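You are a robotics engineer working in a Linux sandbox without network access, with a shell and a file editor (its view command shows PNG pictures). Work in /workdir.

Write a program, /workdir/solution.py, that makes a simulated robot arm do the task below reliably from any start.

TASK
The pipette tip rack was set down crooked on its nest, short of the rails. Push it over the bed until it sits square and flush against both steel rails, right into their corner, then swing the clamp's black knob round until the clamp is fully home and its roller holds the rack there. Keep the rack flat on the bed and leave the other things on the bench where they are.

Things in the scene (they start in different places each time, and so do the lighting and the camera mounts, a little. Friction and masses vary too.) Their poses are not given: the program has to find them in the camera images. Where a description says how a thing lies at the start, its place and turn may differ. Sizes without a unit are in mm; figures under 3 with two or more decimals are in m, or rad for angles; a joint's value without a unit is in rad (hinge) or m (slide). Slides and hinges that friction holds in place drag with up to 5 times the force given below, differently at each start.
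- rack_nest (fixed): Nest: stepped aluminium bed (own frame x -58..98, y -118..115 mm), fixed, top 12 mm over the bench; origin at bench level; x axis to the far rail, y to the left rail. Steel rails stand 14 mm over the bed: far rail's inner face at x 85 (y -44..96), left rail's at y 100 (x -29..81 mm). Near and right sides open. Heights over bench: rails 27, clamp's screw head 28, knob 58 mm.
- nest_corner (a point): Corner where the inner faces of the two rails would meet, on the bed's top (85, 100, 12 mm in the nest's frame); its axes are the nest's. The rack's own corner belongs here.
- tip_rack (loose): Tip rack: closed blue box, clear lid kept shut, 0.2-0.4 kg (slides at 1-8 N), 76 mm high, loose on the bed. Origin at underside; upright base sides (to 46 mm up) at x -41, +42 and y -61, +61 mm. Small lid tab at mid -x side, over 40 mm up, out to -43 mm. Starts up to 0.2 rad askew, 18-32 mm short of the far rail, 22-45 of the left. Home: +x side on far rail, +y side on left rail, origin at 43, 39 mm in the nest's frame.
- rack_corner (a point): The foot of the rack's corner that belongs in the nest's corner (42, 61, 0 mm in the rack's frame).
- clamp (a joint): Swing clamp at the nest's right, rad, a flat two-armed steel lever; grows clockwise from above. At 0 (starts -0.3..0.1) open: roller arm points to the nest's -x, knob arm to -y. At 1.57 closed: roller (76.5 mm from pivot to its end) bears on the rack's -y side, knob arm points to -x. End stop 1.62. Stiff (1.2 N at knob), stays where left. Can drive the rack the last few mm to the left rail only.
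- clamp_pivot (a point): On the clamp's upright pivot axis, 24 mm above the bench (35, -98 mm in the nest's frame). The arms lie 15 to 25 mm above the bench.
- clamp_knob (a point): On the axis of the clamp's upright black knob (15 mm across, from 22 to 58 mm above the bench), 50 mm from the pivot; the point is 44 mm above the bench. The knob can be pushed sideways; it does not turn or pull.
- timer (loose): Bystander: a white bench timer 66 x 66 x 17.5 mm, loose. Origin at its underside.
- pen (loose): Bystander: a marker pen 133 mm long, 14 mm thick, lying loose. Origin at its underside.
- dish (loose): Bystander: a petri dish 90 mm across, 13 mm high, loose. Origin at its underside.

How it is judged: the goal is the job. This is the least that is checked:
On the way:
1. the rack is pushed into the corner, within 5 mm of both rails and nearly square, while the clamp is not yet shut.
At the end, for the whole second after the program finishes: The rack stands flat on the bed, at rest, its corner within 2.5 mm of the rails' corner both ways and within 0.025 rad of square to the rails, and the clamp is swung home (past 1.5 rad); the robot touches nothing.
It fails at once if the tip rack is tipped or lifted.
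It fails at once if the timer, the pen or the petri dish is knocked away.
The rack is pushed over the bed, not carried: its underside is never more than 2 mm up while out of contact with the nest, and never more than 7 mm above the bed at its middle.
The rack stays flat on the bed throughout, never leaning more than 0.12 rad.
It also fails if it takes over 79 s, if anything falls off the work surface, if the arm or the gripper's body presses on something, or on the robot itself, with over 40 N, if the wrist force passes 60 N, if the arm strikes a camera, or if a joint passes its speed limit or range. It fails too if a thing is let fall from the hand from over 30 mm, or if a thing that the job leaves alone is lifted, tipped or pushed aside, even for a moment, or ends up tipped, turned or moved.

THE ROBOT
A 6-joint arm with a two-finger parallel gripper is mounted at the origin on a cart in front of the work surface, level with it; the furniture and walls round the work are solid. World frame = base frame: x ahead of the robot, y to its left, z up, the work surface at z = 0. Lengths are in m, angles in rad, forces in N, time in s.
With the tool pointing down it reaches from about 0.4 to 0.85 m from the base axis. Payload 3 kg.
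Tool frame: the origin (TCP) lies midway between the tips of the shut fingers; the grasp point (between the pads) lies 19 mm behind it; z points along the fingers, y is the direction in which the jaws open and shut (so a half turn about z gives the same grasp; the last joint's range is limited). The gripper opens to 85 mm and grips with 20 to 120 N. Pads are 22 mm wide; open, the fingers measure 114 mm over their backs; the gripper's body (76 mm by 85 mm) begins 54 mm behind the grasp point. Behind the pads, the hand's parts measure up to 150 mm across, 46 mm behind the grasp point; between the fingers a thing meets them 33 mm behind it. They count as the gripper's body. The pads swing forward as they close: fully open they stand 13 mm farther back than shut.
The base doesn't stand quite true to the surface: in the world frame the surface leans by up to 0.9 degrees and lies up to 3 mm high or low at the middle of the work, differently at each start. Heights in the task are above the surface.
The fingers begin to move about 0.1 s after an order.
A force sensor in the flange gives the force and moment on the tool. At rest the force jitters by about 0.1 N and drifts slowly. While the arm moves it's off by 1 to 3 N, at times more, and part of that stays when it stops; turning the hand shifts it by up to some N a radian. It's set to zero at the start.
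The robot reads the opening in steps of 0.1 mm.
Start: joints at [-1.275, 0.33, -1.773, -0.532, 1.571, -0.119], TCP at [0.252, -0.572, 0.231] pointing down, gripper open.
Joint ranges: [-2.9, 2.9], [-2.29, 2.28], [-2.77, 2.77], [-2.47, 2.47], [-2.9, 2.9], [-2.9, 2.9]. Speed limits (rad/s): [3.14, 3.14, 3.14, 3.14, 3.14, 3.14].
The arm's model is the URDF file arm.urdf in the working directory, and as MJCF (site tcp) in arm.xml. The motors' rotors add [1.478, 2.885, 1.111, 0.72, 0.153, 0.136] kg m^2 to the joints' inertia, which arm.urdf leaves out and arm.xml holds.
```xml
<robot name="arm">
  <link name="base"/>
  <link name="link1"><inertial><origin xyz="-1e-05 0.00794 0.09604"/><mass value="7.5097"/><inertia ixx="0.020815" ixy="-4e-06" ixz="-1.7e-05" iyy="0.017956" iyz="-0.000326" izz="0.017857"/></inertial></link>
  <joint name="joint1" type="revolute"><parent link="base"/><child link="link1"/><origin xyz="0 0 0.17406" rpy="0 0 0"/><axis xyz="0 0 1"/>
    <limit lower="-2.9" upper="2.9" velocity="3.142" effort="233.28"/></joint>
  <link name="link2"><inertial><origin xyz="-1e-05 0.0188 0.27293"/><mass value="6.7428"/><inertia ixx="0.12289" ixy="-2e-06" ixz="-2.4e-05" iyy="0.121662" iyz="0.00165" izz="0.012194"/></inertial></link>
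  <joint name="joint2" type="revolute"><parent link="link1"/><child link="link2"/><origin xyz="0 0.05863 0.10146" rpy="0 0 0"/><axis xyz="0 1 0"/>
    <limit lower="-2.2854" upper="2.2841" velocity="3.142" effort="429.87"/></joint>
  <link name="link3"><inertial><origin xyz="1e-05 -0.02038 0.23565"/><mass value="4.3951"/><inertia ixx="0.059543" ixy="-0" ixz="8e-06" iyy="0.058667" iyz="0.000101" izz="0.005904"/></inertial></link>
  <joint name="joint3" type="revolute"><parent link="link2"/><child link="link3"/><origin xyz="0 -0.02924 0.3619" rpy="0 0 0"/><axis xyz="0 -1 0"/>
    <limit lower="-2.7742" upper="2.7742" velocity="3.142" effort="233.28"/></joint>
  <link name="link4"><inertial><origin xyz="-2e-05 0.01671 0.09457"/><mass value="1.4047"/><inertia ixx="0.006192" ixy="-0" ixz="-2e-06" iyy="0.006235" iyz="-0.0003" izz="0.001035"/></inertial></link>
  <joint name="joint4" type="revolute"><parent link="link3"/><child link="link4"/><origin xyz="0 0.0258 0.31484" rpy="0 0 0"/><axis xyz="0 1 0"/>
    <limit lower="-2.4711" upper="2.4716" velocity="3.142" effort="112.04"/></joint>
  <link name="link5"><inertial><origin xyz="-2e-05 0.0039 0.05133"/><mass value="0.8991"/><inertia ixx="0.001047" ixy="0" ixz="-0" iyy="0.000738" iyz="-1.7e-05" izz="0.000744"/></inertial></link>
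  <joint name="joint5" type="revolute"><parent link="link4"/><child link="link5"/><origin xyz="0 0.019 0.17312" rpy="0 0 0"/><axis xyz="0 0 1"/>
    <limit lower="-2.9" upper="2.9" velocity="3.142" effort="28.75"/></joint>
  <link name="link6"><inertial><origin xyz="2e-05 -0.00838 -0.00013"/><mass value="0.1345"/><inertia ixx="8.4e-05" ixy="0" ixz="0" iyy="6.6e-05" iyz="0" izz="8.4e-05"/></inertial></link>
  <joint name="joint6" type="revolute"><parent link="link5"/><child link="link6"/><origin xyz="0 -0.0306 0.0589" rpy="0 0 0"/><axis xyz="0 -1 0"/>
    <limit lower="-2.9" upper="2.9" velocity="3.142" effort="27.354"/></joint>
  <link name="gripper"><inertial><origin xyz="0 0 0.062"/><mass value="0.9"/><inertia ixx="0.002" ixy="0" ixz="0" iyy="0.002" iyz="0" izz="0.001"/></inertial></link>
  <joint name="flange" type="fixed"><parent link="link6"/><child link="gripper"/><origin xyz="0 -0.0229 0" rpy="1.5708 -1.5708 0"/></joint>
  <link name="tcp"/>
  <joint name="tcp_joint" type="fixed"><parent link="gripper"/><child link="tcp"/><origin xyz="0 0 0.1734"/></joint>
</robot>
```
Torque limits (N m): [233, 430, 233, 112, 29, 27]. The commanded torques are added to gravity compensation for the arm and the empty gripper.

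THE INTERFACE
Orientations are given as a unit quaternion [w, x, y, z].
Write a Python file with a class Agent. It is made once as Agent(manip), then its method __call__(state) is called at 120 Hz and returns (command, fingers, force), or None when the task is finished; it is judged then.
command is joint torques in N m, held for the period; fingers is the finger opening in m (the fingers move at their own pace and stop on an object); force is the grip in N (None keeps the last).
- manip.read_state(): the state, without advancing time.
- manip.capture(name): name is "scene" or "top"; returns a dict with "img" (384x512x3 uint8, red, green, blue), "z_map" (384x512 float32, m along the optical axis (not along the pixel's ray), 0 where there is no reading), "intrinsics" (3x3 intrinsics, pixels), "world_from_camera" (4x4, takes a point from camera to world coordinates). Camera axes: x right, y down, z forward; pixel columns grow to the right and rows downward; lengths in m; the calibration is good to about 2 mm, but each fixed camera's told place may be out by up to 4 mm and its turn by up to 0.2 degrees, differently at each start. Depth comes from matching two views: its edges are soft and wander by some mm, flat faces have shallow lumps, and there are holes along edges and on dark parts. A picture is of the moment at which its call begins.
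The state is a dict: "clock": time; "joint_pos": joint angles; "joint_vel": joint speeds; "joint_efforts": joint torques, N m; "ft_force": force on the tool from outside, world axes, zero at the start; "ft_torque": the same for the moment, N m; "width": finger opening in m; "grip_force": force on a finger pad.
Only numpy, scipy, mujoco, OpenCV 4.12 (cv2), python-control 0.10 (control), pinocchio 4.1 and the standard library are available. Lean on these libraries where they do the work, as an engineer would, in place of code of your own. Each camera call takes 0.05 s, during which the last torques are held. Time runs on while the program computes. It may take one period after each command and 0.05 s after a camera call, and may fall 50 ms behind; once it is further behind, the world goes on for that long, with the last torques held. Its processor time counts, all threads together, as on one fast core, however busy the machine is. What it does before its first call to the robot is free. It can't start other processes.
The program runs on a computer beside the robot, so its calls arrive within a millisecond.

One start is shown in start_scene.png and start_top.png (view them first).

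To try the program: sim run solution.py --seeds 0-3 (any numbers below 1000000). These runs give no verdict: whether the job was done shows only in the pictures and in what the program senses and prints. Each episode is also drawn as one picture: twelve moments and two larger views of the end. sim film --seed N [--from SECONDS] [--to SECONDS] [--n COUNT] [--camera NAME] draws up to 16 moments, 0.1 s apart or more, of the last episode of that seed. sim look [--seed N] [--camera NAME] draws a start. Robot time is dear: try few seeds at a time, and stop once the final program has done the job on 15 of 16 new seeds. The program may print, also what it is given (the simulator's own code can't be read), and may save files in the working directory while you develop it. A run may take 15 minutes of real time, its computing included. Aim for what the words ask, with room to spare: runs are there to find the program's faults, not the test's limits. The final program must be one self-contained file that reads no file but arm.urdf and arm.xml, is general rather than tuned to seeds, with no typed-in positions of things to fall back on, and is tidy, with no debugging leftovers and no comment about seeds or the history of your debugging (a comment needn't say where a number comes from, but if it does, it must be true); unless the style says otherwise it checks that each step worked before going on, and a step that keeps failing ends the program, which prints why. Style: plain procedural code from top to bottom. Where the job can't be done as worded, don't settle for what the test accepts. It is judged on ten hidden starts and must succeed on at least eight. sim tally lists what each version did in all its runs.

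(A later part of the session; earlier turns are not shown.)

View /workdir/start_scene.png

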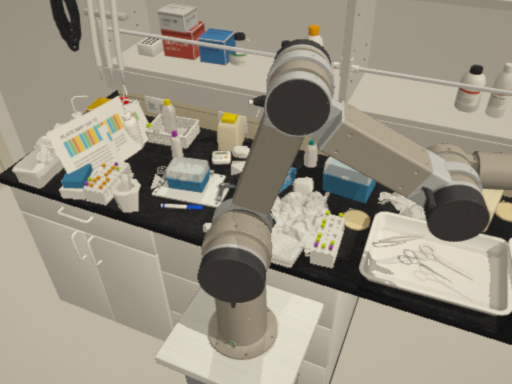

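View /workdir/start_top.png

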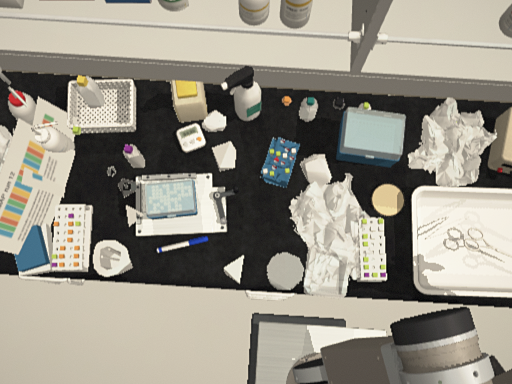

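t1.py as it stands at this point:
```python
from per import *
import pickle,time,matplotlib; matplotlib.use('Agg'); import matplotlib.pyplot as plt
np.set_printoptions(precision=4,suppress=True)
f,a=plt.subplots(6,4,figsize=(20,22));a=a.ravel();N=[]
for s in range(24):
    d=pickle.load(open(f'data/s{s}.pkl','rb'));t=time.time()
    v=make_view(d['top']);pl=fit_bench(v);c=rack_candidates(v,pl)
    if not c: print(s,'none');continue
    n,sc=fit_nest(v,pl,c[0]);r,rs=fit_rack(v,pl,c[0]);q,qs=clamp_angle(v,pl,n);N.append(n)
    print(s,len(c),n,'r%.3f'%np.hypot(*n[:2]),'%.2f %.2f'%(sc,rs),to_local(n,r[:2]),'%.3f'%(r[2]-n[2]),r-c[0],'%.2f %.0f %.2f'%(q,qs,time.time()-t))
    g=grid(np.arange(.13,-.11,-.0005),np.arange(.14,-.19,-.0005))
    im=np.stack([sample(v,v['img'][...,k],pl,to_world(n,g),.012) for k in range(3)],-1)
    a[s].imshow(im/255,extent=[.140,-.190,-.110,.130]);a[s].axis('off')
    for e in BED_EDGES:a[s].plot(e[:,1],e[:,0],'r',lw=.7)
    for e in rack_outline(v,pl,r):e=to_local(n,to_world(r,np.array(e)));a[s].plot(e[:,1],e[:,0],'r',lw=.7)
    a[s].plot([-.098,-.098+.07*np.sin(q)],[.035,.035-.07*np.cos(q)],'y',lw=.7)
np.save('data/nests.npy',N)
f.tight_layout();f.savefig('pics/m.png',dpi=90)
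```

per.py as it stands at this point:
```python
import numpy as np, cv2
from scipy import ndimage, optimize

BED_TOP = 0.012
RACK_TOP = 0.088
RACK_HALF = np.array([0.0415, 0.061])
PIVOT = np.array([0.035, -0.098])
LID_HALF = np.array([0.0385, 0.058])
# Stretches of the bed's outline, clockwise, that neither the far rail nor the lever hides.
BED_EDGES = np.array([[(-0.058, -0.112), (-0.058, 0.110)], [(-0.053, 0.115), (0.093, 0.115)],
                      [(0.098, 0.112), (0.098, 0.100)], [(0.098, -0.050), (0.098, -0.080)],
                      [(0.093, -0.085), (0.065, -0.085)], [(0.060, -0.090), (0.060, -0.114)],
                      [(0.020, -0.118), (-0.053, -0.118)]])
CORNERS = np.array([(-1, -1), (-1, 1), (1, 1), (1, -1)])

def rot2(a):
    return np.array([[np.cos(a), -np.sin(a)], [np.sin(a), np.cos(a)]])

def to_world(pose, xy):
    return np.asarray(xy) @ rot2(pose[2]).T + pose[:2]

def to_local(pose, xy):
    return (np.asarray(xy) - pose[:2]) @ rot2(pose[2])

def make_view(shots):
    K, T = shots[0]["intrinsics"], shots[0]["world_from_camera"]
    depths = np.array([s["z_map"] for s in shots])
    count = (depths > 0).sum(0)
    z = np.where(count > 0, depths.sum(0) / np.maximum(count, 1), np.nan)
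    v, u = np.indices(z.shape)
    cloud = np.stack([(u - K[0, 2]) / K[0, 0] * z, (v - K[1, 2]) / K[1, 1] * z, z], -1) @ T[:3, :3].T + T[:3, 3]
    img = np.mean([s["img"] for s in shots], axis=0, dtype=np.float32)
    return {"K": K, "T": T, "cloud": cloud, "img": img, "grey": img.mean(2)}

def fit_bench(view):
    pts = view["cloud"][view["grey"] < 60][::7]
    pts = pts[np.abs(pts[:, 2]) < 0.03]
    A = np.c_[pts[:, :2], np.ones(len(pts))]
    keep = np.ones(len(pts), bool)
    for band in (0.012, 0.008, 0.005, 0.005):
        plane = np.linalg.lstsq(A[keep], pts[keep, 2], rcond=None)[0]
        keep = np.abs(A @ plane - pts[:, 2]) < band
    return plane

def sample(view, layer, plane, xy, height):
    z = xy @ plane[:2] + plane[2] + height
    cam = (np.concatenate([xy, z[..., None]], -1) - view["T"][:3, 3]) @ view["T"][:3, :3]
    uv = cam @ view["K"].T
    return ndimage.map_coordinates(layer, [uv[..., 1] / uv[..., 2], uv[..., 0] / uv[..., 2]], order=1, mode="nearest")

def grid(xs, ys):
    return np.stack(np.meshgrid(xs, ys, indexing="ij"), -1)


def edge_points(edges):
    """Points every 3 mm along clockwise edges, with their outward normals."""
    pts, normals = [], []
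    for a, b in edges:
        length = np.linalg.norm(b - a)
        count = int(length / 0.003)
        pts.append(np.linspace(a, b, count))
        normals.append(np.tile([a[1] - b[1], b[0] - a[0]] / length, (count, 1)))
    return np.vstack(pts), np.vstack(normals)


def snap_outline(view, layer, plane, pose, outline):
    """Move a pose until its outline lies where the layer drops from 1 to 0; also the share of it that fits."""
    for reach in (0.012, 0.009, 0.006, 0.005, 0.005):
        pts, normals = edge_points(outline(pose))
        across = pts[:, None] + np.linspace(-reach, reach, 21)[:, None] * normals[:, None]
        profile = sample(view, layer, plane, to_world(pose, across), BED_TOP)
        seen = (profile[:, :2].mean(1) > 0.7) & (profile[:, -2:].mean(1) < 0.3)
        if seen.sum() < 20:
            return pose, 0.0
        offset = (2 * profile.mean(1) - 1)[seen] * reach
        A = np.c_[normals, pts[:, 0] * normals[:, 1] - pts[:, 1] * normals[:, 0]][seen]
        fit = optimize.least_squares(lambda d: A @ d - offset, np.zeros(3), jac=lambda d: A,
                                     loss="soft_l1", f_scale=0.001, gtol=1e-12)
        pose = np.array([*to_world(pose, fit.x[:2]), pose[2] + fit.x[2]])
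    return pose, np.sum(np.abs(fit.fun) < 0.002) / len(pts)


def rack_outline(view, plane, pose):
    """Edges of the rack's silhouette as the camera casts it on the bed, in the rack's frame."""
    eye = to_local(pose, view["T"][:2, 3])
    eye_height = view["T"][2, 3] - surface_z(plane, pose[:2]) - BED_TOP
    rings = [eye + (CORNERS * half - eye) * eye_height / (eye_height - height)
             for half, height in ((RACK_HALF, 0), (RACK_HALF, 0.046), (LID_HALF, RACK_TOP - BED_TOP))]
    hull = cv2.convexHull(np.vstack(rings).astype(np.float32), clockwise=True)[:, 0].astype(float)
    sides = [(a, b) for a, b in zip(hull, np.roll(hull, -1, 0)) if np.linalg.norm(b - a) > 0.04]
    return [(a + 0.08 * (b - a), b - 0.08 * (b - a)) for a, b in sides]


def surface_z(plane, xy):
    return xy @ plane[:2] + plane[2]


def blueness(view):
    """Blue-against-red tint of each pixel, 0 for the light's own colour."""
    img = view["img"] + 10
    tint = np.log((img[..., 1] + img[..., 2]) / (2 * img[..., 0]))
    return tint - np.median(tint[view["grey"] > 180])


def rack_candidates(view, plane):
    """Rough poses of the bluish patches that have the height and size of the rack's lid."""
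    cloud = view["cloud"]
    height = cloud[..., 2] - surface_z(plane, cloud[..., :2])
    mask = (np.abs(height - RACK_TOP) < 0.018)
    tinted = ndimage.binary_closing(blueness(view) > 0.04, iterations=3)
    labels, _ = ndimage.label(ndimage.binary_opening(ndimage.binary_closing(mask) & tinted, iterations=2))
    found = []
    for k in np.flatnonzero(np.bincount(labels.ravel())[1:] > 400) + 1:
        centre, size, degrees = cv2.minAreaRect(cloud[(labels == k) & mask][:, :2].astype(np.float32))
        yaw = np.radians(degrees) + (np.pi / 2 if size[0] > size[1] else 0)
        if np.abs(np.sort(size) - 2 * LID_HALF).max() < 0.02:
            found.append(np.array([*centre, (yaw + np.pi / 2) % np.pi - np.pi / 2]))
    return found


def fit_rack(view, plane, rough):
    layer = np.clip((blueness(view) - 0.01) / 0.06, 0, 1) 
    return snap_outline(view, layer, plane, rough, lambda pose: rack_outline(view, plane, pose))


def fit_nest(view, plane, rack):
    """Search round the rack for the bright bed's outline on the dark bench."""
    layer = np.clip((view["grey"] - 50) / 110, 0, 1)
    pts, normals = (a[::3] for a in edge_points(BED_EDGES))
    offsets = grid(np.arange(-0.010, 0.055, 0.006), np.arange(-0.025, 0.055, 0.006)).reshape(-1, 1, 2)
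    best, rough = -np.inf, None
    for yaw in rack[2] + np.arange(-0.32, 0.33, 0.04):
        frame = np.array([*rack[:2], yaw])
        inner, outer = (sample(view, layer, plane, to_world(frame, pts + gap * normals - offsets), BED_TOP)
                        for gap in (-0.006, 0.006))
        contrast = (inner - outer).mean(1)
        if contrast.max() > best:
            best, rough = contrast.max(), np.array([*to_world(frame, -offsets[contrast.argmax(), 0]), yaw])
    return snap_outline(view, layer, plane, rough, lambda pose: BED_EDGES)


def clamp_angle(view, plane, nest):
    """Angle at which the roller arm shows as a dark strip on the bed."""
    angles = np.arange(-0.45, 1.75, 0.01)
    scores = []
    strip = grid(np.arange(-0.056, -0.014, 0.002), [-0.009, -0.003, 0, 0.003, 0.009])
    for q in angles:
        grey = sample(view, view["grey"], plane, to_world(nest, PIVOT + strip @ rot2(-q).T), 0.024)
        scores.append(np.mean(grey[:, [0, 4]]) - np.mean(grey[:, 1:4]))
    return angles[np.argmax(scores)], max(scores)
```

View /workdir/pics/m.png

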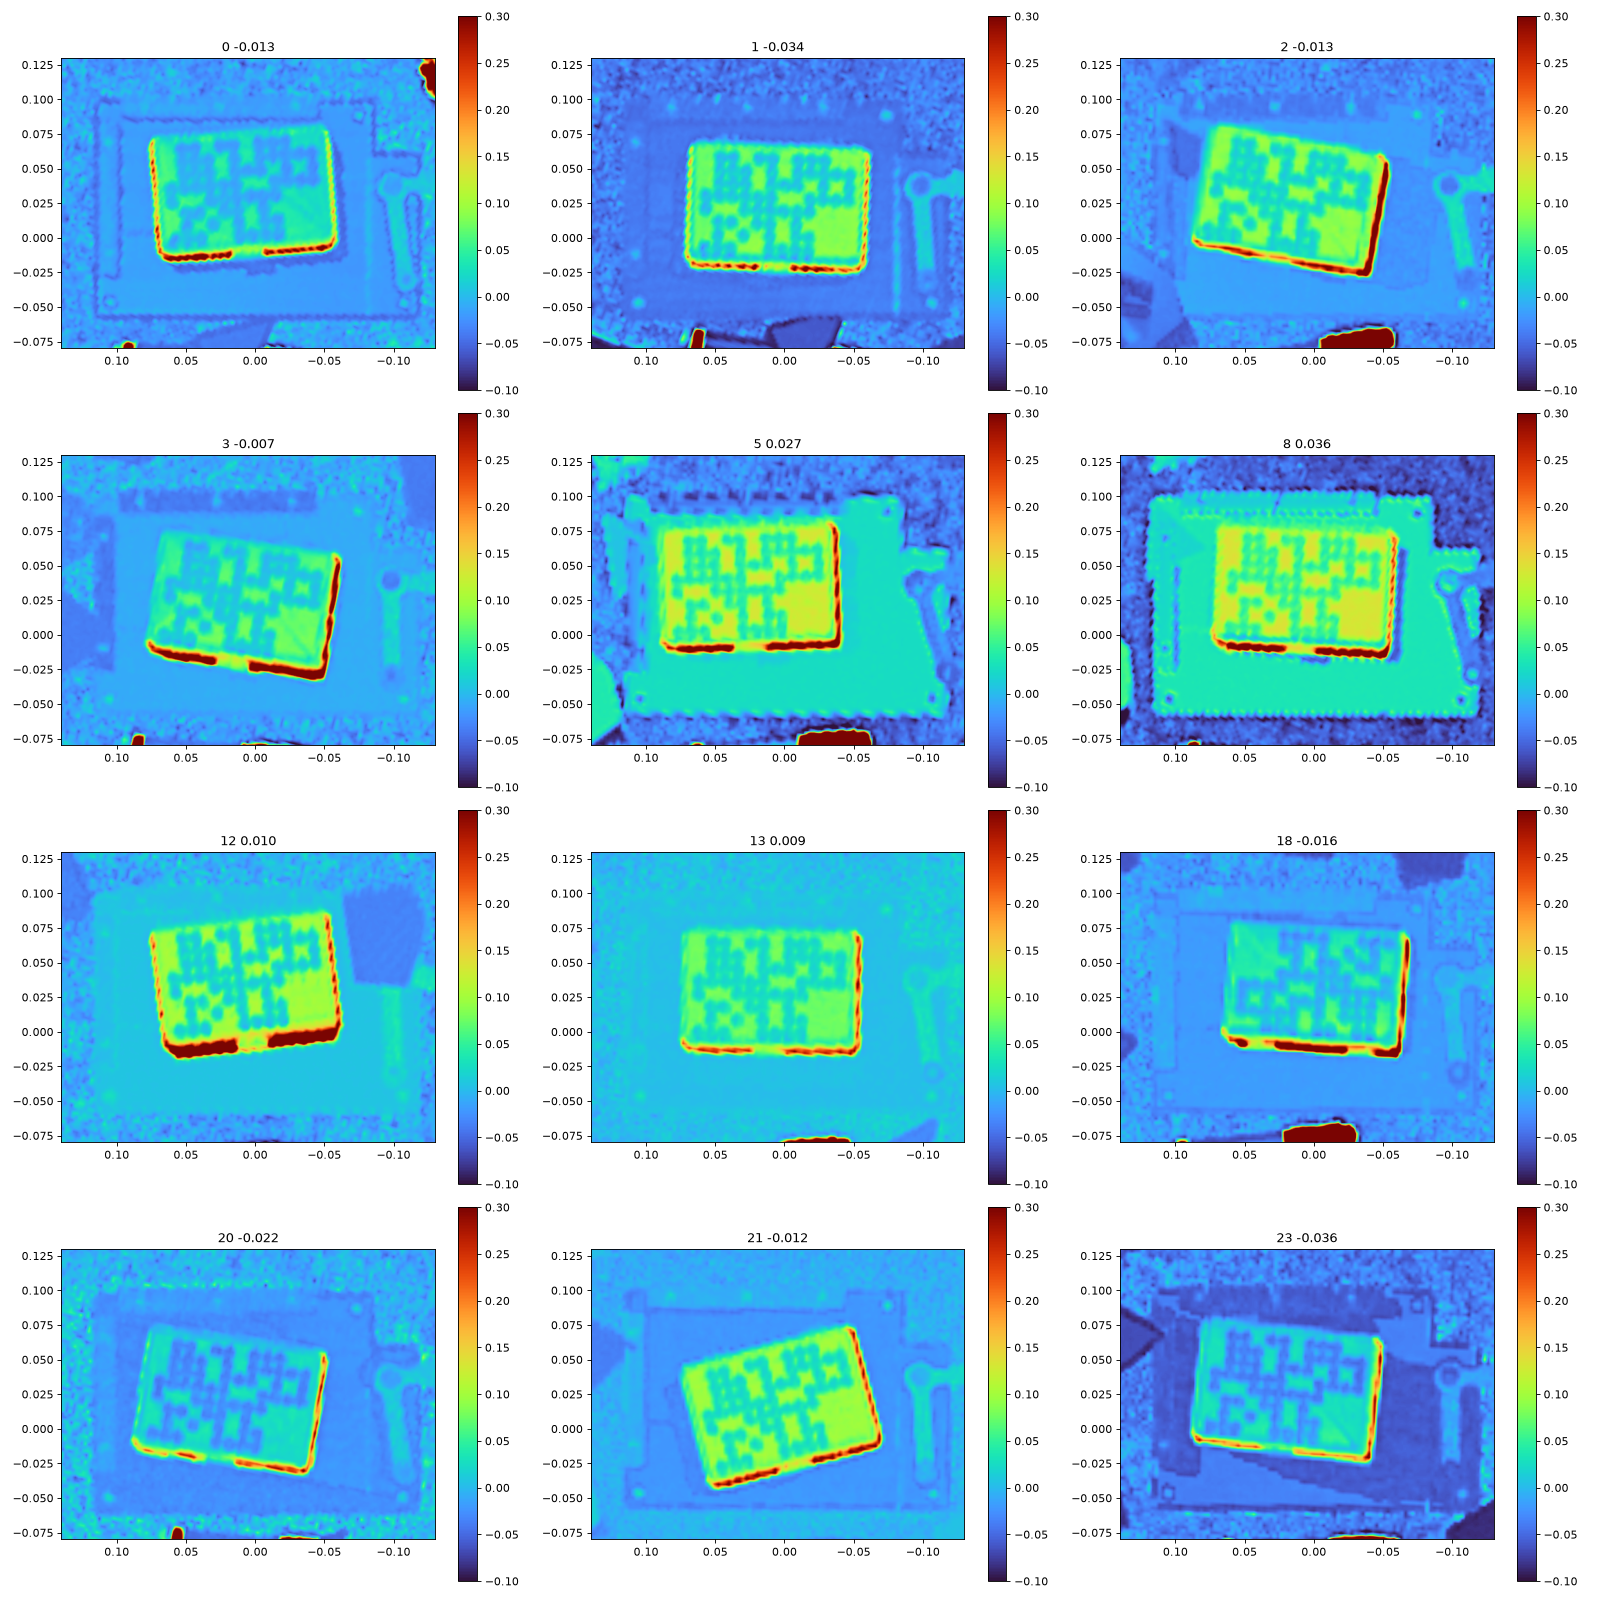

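```bash
cd /workdir; python - <<'E'
s=open('/workdir/per.py').read()
def rep(a,b,new):
    global s
    s=s[:s.index(a)]+new+s[s.index(b):]
rep('def snap_outline','def rack_outline','''def snap_outline(view, layer, min_drop, plane, pose, outline):
    """Move a pose until its outline lies on the layer's steepest drop; also the share of it that fits."""
    for reach in (0.012, 0.008, 0.005, 0.004):
        pts, normals = edge_points(outline(pose))
        steps = np.linspace(-reach, reach, 17)
        inner, outer = (sample(view, layer, plane,
                               to_world(pose, pts[:, None] + (steps + gap)[:, None] * normals[:, None]), BED_TOP)
                        for gap in (-0.0015, 0.0015))
        drop = inner - outer
        seen = drop.max(1) > min_drop
        if seen.sum() < 20:
            return pose, 0.0
        weight = np.maximum(drop[seen] - 0.7 * drop[seen].max(1, keepdims=True), 0)
        offset = weight @ steps / weight.sum(1)
        A = np.c_[normals, pts[:, 0] * normals[:, 1] - pts[:, 1] * normals[:, 0]][seen]
        fit = optimize.least_squares(lambda d: A @ d - offset, np.zeros(3), jac=lambda d: A,
                                     loss="soft_l1", f_scale=0.001, gtol=1e-12)
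        pose = np.array([*to_world(pose, fit.x[:2]), pose[2] + fit.x[2]])
    global DBG; DBG=(normals[seen],-fit.fun)
    return pose, np.sum(np.abs(fit.fun) < 0.002) / len(pts)


''')
rep('def blueness','def fit_nest','''def rack_candidates(view, plane):
    """Rough poses, best first, of the patches that have the height and size of the rack's lid."""
    cell, origin, shape = 0.004, np.array([0.1, -0.8]), (200, 400)
    cloud = view["cloud"].reshape(-1, 3)
    xy = cloud[np.abs(cloud[:, 2] - surface_z(plane, cloud[:, :2]) - RACK_TOP) < 0.016, :2]
    index = np.round((xy - origin) / cell).astype(int)
    index = index[((index >= 0) & (index < shape)).all(1)]
    raised = np.zeros(shape, np.float32)
    raised[tuple(index.T)] = 1
    patch = grid(np.arange(-23, 24), np.arange(-23, 24)) * cell
    yaws = np.arange(-1.0, 1.01, 0.08)
    scores = []
    for yaw in yaws:
        outside = (np.abs(patch @ rot2(yaw)) - RACK_HALF).max(-1)
        lid, ring = outside < 0, (outside >= 0) & (outside < 0.016)
        scores.append(cv2.filter2D(raised, -1, (lid / lid.sum() - ring / ring.sum()).astype(np.float32)))
    best, turn = np.max(scores, 0), np.argmax(scores, 0)
    peaks = np.argwhere((best == ndimage.maximum_filter(best, 25)) & (best > 0.55))
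    return [np.array([*(origin + cell * p), yaws[turn[tuple(p)]]])
            for p in sorted(peaks, key=lambda p: -best[tuple(p)])]


def fit_rack(view, plane, rough):
    img = view["img"] + 10
    blueness = np.log((img[..., 1] + img[..., 2]) / (2 * img[..., 0]))
    return snap_outline(view, blueness, 0.015, plane, rough, lambda pose: rack_outline(view, plane, pose))


''')
s=s.replace('''layer = np.clip((view["grey"] - 50) / 110, 0, 1)''','''layer = np.clip(view["grey"], 50, 120)''')
s=s.replace('snap_outline(view, layer, plane, rough, lambda pose: BED','snap_outline(view, view["grey"], 20, plane, rough, lambda pose: BED')
open('/workdir/per.py','w').write(s)
t=open('t1.py').read()
t=t.replace("    g=grid","    import per;nn,rr=per.DBG;print('      ',[round(1e3*np.median(rr[nn@d>.9]),1) for d in ((-1,0),(1,0),(0,-1),(0,1))])\n    g=grid")
open('t1.py','w').write(t)
E
python t1.py | sed 's/np.float64//g'
```

View /workdir/pics/m.png

```text
0 1 [0.3639 0.2441 0.3779] r0.438 0.99 0.51 [0.0259 0.009 ] 0.078 [0.0007 0.0021 0.0157] -0.13 141 0.27
       [(-1.1), (-1.9), (2.4), (2.5)]
1 1 [0.3406 0.2744 0.3631] r0.437 0.94 0.60 [0.0165 0.0039] -0.039 [ 0.0026  0.004  -0.0361] -0.04 109 0.24
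       [(-0.4), (-0.5), (2.5), (2.6)]
2 1 [0.3483 0.4095 0.0802] r0.538 0.91 0.71 [0.0207 0.0108] -0.182 [0.0041 0.002  0.0183] -0.21 76 0.25
       [(-0.6), (-0.7), (-2.1), (-3.1)]
3 1 [0.4267 0.3756 0.2446] r0.568 0.96 0.41 [0.0123 0.0045] -0.123 [ 0.0016  0.0029 -0.078 ] -0.02 139 0.24
       [(-3.4), (-3.1), (-0.6), (-0.6)]
4 1 [0.4042 0.3209 0.0738] r0.516 1.00 0.85 [0.0089 0.0252] -0.009 [0.0032 0.0027 0.0245] 0.06 137 0.23
       [(-1.3), (-1.8), (0.3), (0.3)]
5 1 [0.3521 0.382  0.124 ] r0.520 0.91 0.79 [0.0303 0.0202] 0.005 [ 0.0037  0.0019 -0.0712] -0.24 100 0.25
       [(0.8), (0.7), (-1.2), (-2.0)]
6 1 [0.4096 0.3792 0.1979] r0.558 0.95 0.43 [0.0117 0.0104] 0.215 [ 0.003  -0.0003  0.0528] -0.22 105 0.23
       [(-3.3), (-3.2), (0.7), (0.7)]
7 2 [0.4048 0.3479 0.1277] r0.534 1.00 0.50 [0.0159 0.0141] 0.163 [0.0027 0.0039 0.0111] 0.00 141 0.28
       [(-2.4), (-2.9), (1.0), (0.8)]
8 1 [0.3626 0.3802 0.313 ] r0.525 0.90 0.81 [0.0276 0.0027] -0.050 [ 0.0041 -0.0007 -0.0172] -0.22 106 0.28
       [(0.5), (1.5), (-0.4), (-0.2)]
9 1 [0.4256 0.4064 0.307 ] r0.588 0.96 0.47 [0.0089 0.0119] 0.236 [0.0025 0.0004 0.1025] -0.22 103 0.31
       [(-1.1), (-3.9), (1.3), (1.2)]
10 1 [0.3887 0.3546 0.0873] r0.526 1.00 0.32 [0.0153 0.0107] 0.130 [ 0.003  -0.0015  0.0177] 0.04 127 0.23
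       [(-2.7), (-2.8), (-1.3), (-2.5)]
11 1 [0.3702 0.4163 0.0591] r0.557 0.95 0.63 [0.0144 0.0164] -0.134 [ 0.0036  0.0016 -0.0348] 0.07 74 0.31
       [(-1.6), (-1.9), (-1.7), (-2.8)]
12 1 [0.48   0.3494 0.2605] r0.594 0.88 0.27 [0.0245 0.0041] 0.165 [ 0.0026 -0.0003  0.066 ] -0.02 140 0.25
       [(-2.1), (-5.2), (2.4), (2.5)]
13 1 [0.3614 0.3264 0.1447] r0.487 0.95 0.73 [0.0226 0.0058] -0.006 [ 0.0029 -0.0006  0.019 ] -0.12 143 0.24
       [(-1.8), (-2.1), (-0.5), (-0.5)]
14 1 [0.3504 0.3509 0.3361] r0.496 0.97 0.30 [0.02   0.0077] 0.140 [0.0027 0.0007 0.0361] -0.09 147 0.28
       [(-3.2), (-3.2), (2.2), (2.0)]
15 1 [0.3714 0.427  0.1713] r0.566 0.93 0.22 [0.0192 0.0049] 0.115 [ 0.0015 -0.0009  0.0062] -0.06 112 0.26
       [(-3.4), (-3.3), (-2.1), (-2.7)]
16 1 [0.3991 0.3749 0.3041] r0.548 0.94 0.63 [0.0186 0.0108] -0.171 [ 0.0016  0.0028 -0.0672] 0.01 142 0.25
       [(-1.9), (-3.0), (-0.6), (-0.7)]
17 1 [0.3697 0.3844 0.1712] r0.533 0.93 0.60 [0.0142 0.0026] 0.054 [0.0033 0.0014 0.0251] -0.02 136 0.25
       [(-2.2), (-2.2), (-0.7), (-0.9)]
18 1 [0.4189 0.3505 0.0782] r0.546 1.00 0.32 [ 0.0218 -0.0061] -0.069 [ 0.0011 -0.0018  0.0489] -0.11 138 0.26
       [(-3.7), (-3.6), (-1.1), (-1.5)]
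19 1 [0.4602 0.3635 0.07  ] r0.586 0.93 0.36 [0.0158 0.0113] 0.014 [ 0.0032  0.0038 -0.1161] -0.16 142 0.25
       [(-3.6), (-3.6), (-1.2), (-1.4)]
20 1 [0.3693 0.2826 0.2068] r0.465 1.00 0.65 [0.0174 0.0157] -0.134 [0.0031 0.0015 0.0331] -0.15 81 0.27
       [(-0.5), (-0.6), (2.1), (2.6)]
21 1 [0.3509 0.3709 0.0546] r0.511 0.98 1.00 [ 0.0104 -0.0029] 0.258 [ 0.0015  0.0046 -0.1278] -0.07 107 0.25
       [(-0.7), (-0.9), (0.6), (0.6)]
22 1 [0.3931 0.4139 0.3284] r0.571 1.00 0.73 [0.0213 0.0131] 0.049 [ 0.005  -0.0028  0.0172] -0.14 126 0.26
       [(-1.2), (-4.1), (-0.5), (-0.5)]
23 1 [0.3447 0.3585 0.0856] r0.497 0.98 0.90 [0.0221 0.0148] -0.111 [0.0014 0.0032 0.0142] -0.02 102 0.22
       [(-0.8), (-1.3), (-0.1), (-0.1)]
```

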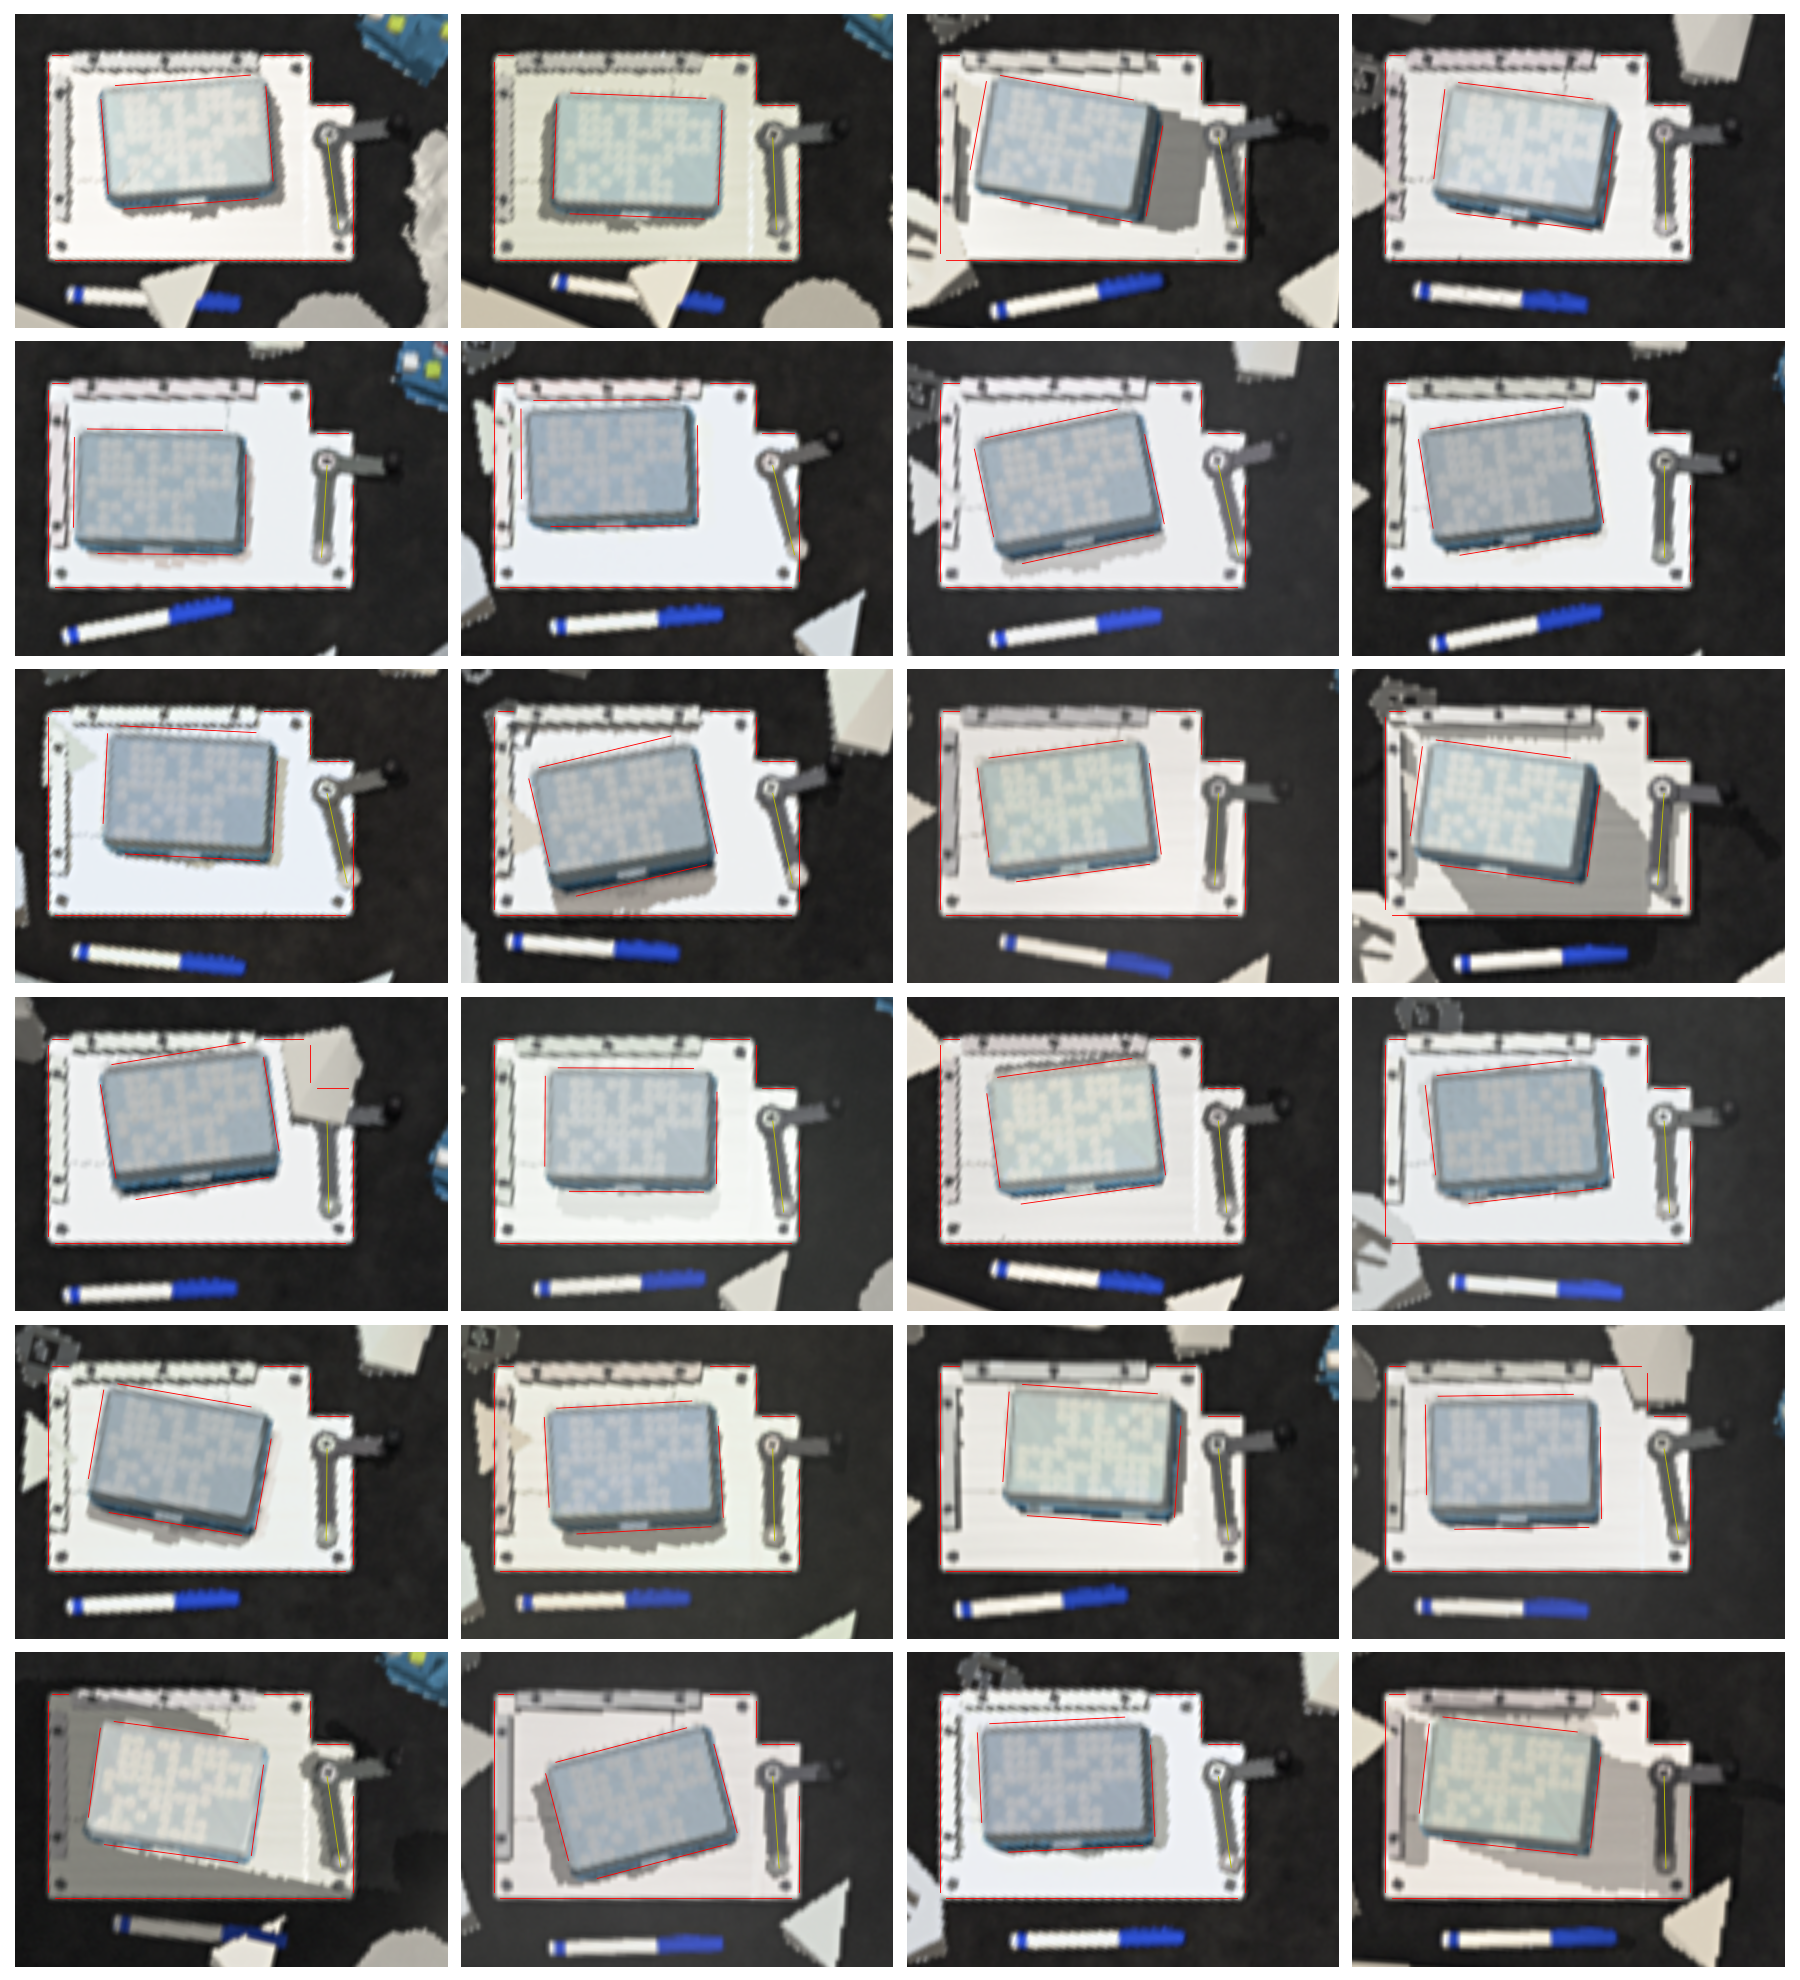

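```bash
cd /workdir; cat > k.py <<'E'
import numpy as np, mujoco
from scipy.spatial.transform import Rotation as Rot
from per import *
np.set_printoptions(precision=2,suppress=True,linewidth=200)
m=mujoco.MjModel.from_xml_path('arm.xml');d=mujoco.MjData(m)
def fk(q):
    d.qpos[:]=q;mujoco.mj_kinematics(m,d);mujoco.mj_comPos(m,d);J=np.zeros((6,6));mujoco.mj_jacSite(m,d,J[:3],J[3:],0)
    return d.site_xpos[0].copy(),d.site_xmat[0].reshape(3,3).copy(),J
def ik(p,R,q):
    q=np.array(q,float)
    for i in range(60):
        a,b,J=fk(q);e=np.r_[p-a,Rot.from_matrix(R@b.T).as_rotvec()]
        if np.linalg.norm(e)<1e-5:return q
        s=np.linalg.solve(J.T@J+1e-5*np.eye(6),J.T@e);q+=s*min(1,.3/abs(s).max())
def hand(h,t):
    return Rot.from_euler('ZY',[h,np.pi-t]).as_matrix()
if __name__=='__main__':
  print(fk([-1.275, 0.33, -1.773, -0.532, 1.571, -0.119])[:2])
  print(fk([0,0.4,-1.5,2.2,-1.57,0])[:2]);print(fk([0,0.2,-2.2,-.83,1.57,0])[:2])
  N=np.vstack([np.load('data/nests.npy')[[0,1,20,13,14,23,4,2,11,12,19]],[[.34,.25,.05],[.48,.43,.05]]])
  for n in N:
    print(n,np.hypot(*n[:2]))
    for name,h,t,seed,pts in [('xN',0,20,0,[(-.06,0),(0,0)]),('xF',0,25,1,[(-.06,0),(0,.04)]),('xF',0,35,1,[(-.06,0),(0,.04)]),('yN',1.57,20,0,[(.043,-.1),(.043,-.03)]),('k',0,0,0,[(-.015,-.09)])]:
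        o=[]
        for xy in pts:
            p=np.r_[to_world(n,xy),.025];q=ik(p,hand(n[2]+h,np.radians(t)),[np.arctan2(p[1],p[0])-.15,*([.4,-2.2,-1,1.57,0],[.9,-1.3,2.2,-1.57,0])[seed]])
            o+=[None] if q is None else [q,'j4 r%.2f z%.2f'%(np.hypot(*d.xpos[4,:2]),d.xpos[4,2])]
        print('  ',name,t,*o)
E
python k.py
```

```text
(array([ 0.25, -0.57,  0.23]), array([[ 0.4 , -0.92,  0.  ],
       [-0.92, -0.4 ,  0.  ],
       [-0.  , -0.  , -1.  ]]))
(array([0.38, 0.07, 0.19]), array([[-0.82,  0.  ,  0.57],
       [ 0.  ,  1.  , -0.  ],
       [-0.57, -0.  , -0.82]]))
(array([0.52, 0.07, 0.17]), array([[ 1., -0.,  0.],
       [-0., -1., -0.],
       [ 0.,  0., -1.]]))
[0.36 0.24 0.38] 0.4382000400020742
   xN 20 [ 0.44  1.51 -2.75 -3.04  1.55 -3.08] j4 r0.10 z0.16 [ 0.43  1.22 -2.62 -2.62  1.55 -3.09] j4 r0.15 z0.16
   xF 25 [ 0.44  0.77 -1.52  1.99 -1.54  0.06] j4 r0.49 z0.33 [ 0.55  0.94 -1.18  2.17 -1.5   0.15] j4 r0.56 z0.33
   xF 35 [ 0.45  0.63 -1.73  1.74 -1.53  0.06] j4 r0.44 z0.34 [ 0.57  0.79 -1.42  1.9  -1.46  0.16] j4 r0.51 z0.34
   yN 20 [ 0.04  0.58 -2.42 -1.31  1.9   1.22] j4 r0.25 z0.27 [ 0.19  0.63 -2.45 -1.43  1.91  1.37] j4 r0.24 z0.25
   k 0 [ 0.2   0.65 -2.63 -1.71  1.57  2.97] j4 r0.18 z0.25
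[0.34 0.27 0.36] 0.43735868915209525
   xN 20 [ 0.57  1.48 -2.74 -3.    1.5  -2.94] j4 r0.10 z0.16 [ 0.54  1.21 -2.62 -2.61  1.51 -2.98] j4 r0.15 z0.16
   xF 25 [ 0.59  0.78 -1.49  2.01 -1.48  0.2 ] j4 r0.50 z0.33 [ 0.66  0.96 -1.13  2.2  -1.45  0.27] j4 r0.57 z0.33
   xF 35 [ 0.62  0.66 -1.69  1.77 -1.43  0.21] j4 r0.45 z0.34 [ 0.69  0.82 -1.37  1.93 -1.38  0.27] j4 r0.52 z0.34
   yN 20 [ 0.11  0.6  -2.48 -1.42  1.91  1.3 ] j4 r0.23 z0.26 [ 0.26  0.66 -2.48 -1.53  1.92  1.46] j4 r0.23 z0.25
   k 0 [ 0.29  0.66 -2.66 -1.75  1.57  3.07] j4 r0.17 z0.25
[0.37 0.28 0.21] 0.4650097628913904
   xN 20 [ 0.61  1.27 -2.68 -2.7   1.44 -2.76] j4 r0.13 z0.16 [ 0.55  1.11 -2.55 -2.41  1.46 -2.82] j4 r0.18 z0.16
   xF 25 [ 0.63  0.89 -1.31  2.12 -1.4   0.39] j4 r0.54 z0.32 [ 0.66  1.09 -0.88  2.34 -1.38  0.42] j4 r0.61 z0.32
   xF 35 [ 0.68  0.77 -1.5   1.89 -1.31  0.4 ] j4 r0.50 z0.33 [ 0.7   0.94 -1.14  2.07 -1.29  0.42] j4 r0.57 z0.33
   yN 20 [ 0.1   0.66 -2.47 -1.52  1.92  1.45] j4 r0.23 z0.25 [ 0.25  0.71 -2.44 -1.59  1.92  1.62] j4 r0.24 z0.23
   k 0 [ 0.3   0.65 -2.61 -1.69  1.57 -3.05] j4 r0.19 z0.25
[0.36 0.33 0.14] 0.4869515970019638
   xN 20 [ 0.74  1.12 -2.61 -2.45  1.38 -2.57] j4 r0.16 z0.17 [ 0.66  1.03 -2.48 -2.25  1.4  -2.65] j4 r0.20 z0.17
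   xF 25 [ 0.77  1.   -1.09  2.25 -1.32  0.58] j4 r0.58 z0.31 [ 0.76  1.25 -0.57  2.53 -1.32  0.57] j4 r0.65 z0.31
   xF 35 [ 0.83  0.9  -1.28  2.04 -1.2   0.59] j4 r0.54 z0.32 [ 0.81  1.09 -0.88  2.25 -1.21  0.57] j4 r0.61 z0.32
   yN 20 [ 0.19  0.71 -2.48 -1.64  1.92  1.62] j4 r0.23 z0.23 [ 0.34  0.76 -2.41 -1.68  1.91  1.78] j4 r0.25 z0.22
   k 0 [ 0.41  0.64 -2.58 -1.65  1.57 -2.88] j4 r0.20 z0.25
[0.35 0.35 0.34] 0.49586149643666516
   xN 20 [ 0.75  1.15 -2.6  -2.51  1.43 -2.75] j4 r0.16 z0.16 [ 0.69  1.04 -2.46 -2.26  1.45 -2.81] j4 r0.21 z0.16
   xF 25 [ 0.77  0.96 -1.14  2.2  -1.39  0.4 ] j4 r0.57 z0.32 [ 0.79  1.21 -0.63  2.47 -1.38  0.42] j4 r0.64 z0.32
   xF 35 [ 0.81  0.84 -1.36  1.96 -1.3   0.4 ] j4 r0.53 z0.33 [ 0.83  1.03 -0.96  2.17 -1.29  0.42] j4 r0.60 z0.33
   yN 20 [ 0.26  0.67 -2.38 -1.46  1.92  1.49] j4 r0.26 z0.24 [ 0.4   0.73 -2.34 -1.52  1.92  1.64] j4 r0.27 z0.23
   k 0 [ 0.45  0.64 -2.52 -1.58  1.57 -3.02] j4 r0.22 z0.25
[0.34 0.36 0.09] 0.49730716897288857
   xN 20 [ 0.85  1.03 -2.56 -2.28  1.33 -2.41] j4 r0.18 z0.18 [ 0.75  0.98 -2.44 -2.13  1.36 -2.5 ] j4 r0.22 z0.17
   xF 25 [ 0.88  1.1  -0.91  2.38 -1.26  0.74] j4 r0.61 z0.30 [ 0.85  1.47 -0.12  2.8  -1.27  0.71] j4 r0.68 z0.30
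   xF 35 [ 0.95  1.02 -1.08  2.18 -1.12  0.76] j4 r0.58 z0.31 [ 0.9   1.23 -0.61  2.42 -1.14  0.72] j4 r0.65 z0.31
   yN 20 [ 0.26  0.77 -2.52 -1.79  1.91  1.76] j4 r0.21 z0.22 [ 0.41  0.81 -2.42 -1.77  1.9   1.92] j4 r0.24 z0.21
   k 0 [ 0.5   0.64 -2.58 -1.65  1.57 -2.73] j4 r0.20 z0.25
[0.4  0.32 0.07] 0.5160929901660576
   xN 20 [ 0.68  1.04 -2.53 -2.3   1.37 -2.57] j4 r0.19 z0.17 [ 0.6   0.99 -2.4  -2.12  1.4  -2.64] j4 r0.23 z0.17
   xF 25 [ 0.71  1.09 -0.91  2.35 -1.32  0.59] j4 r0.61 z0.31 None
   xF 35 [ 0.76  0.97 -1.13  2.12 -1.2   0.59] j4 r0.57 z0.32 [ 0.74  1.2  -0.64  2.37 -1.21  0.58] j4 r0.64 z0.32
   yN 20 [ 0.15  0.73 -2.4  -1.58  1.92  1.66] j4 r0.25 z0.23 [ 0.3   0.78 -2.32 -1.61  1.91  1.81] j4 r0.27 z0.22
   k 0 [ 0.36  0.64 -2.49 -1.56  1.57 -2.85] j4 r0.23 z0.25
[0.35 0.41 0.08] 0.5375963236673595
   xN 20 [ 0.92  0.94 -2.44 -2.04  1.31 -2.33] j4 r0.23 z0.18 [ 0.83  0.93 -2.32 -1.94  1.34 -2.43] j4 r0.26 z0.18
   xF 25 [ 0.95  1.32 -0.48  2.63 -1.24  0.82] j4 r0.66 z0.30 None
   xF 35 [ 1.01  1.2  -0.72  2.4  -1.09  0.83] j4 r0.64 z0.30 None
   yN 20 [ 0.37  0.8  -2.43 -1.76  1.9   1.88] j4 r0.24 z0.21 [ 0.5   0.83 -2.31 -1.72  1.89  2.02] j4 r0.27 z0.20
   k 0 [ 0.59  0.64 -2.46 -1.53  1.57 -2.63] j4 r0.23 z0.25
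[0.37 0.42 0.06] 0.5571338522379006
   xN 20 [ 0.89  0.92 -2.38 -1.97  1.31 -2.34] j4 r0.24 z0.18 [ 0.81  0.93 -2.26 -1.88  1.34 -2.43] j4 r0.28 z0.18
   xF 25 [ 0.92  1.52 -0.03  2.86 -1.24  0.82] j4 r0.68 z0.30 None
   xF 35 [ 0.98  1.28 -0.55  2.49 -1.1   0.83] j4 r0.65 z0.30 None
   yN 20 [ 0.37  0.8  -2.37 -1.71  1.9   1.9 ] j4 r0.26 z0.21 [ 0.5   0.84 -2.24 -1.67  1.89  2.03] j4 r0.29 z0.20
   k 0 [ 0.58  0.64 -2.4  -1.47  1.57 -2.62] j4 r0.25 z0.25
[0.48 0.35 0.26] 0.5937068510833884
   xN 20 [ 0.58  1.   -2.34 -2.1   1.46 -2.84] j4 r0.25 z0.16 [ 0.54  0.98 -2.17 -1.92  1.48 -2.88] j4 r0.30 z0.16
   xF 25 [ 0.59  1.29 -0.45  2.56 -1.43  0.3 ] j4 r0.66 z0.32 None
   xF 35 [ 0.62  1.06 -0.88  2.19 -1.37  0.29] j4 r0.61 z0.34 None
   yN 20 [ 0.2   0.76 -2.02 -1.18  1.92  1.5 ] j4 r0.37 z0.24 [ 0.31  0.8  -1.99 -1.23  1.92  1.63] j4 r0.37 z0.23
   k 0 [ 0.35  0.69 -2.18 -1.29  1.57 -3.05] j4 r0.32 z0.25
[0.46 0.36 0.07] 0.5864428306993711
   xN 20 [ 0.68  0.96 -2.33 -2.01  1.37 -2.56] j4 r0.26 z0.17 [ 0.61  0.96 -2.18 -1.87  1.39 -2.63] j4 r0.30 z0.17
   xF 25 None None
   xF 35 [ 0.74  1.2  -0.65  2.37 -1.2   0.58] j4 r0.64 z0.32 None
   yN 20 [ 0.22  0.77 -2.18 -1.43  1.92  1.73] j4 r0.32 z0.23 [ 0.34  0.82 -2.09 -1.44  1.91  1.86] j4 r0.34 z0.22
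   k 0 [ 0.4   0.67 -2.26 -1.36  1.57 -2.81] j4 r0.30 z0.25
[0.34 0.25 0.05] 0.4220189569201839
   xN 20 [ 0.64  1.42 -2.76 -2.91  1.38 -2.58] j4 r0.10 z0.17 [ 0.55  1.21 -2.65 -2.6   1.41 -2.67] j4 r0.14 z0.17
   xF 25 [ 0.67  0.85 -1.42  2.08 -1.32  0.58] j4 r0.52 z0.31 [ 0.67  1.02 -1.06  2.27 -1.32  0.57] j4 r0.59 z0.31
   xF 35 [ 0.75  0.76 -1.57  1.89 -1.19  0.6 ] j4 r0.48 z0.32 [ 0.73  0.91 -1.25  2.05 -1.2   0.58] j4 r0.55 z0.32
   yN 20 [ 0.    0.72 -2.67 -1.81  1.92  1.52] j4 r0.17 z0.24 [ 0.18  0.78 -2.61 -1.87  1.92  1.71] j4 r0.18 z0.23
   k 0 [ 0.25  0.73 -2.79 -1.95  1.57 -2.95] j4 r0.14 z0.25
[0.48 0.43 0.05] 0.6444377394287208
   xN 20 [ 0.75  0.94 -2.13 -1.76  1.35 -2.47] j4 r0.32 z0.18 [ 0.69  0.96 -1.98 -1.66  1.37 -2.53] j4 r0.36 z0.17
   xF 25 None None
   xF 35 None None
   yN 20 [ 0.32  0.83 -2.03 -1.39  1.91  1.86] j4 r0.36 z0.22 [ 0.43  0.89 -1.91 -1.37  1.89  1.97] j4 r0.39 z0.21
   k 0 [ 0.5   0.72 -2.09 -1.23  1.57 -2.69] j4 r0.35 z0.25
```

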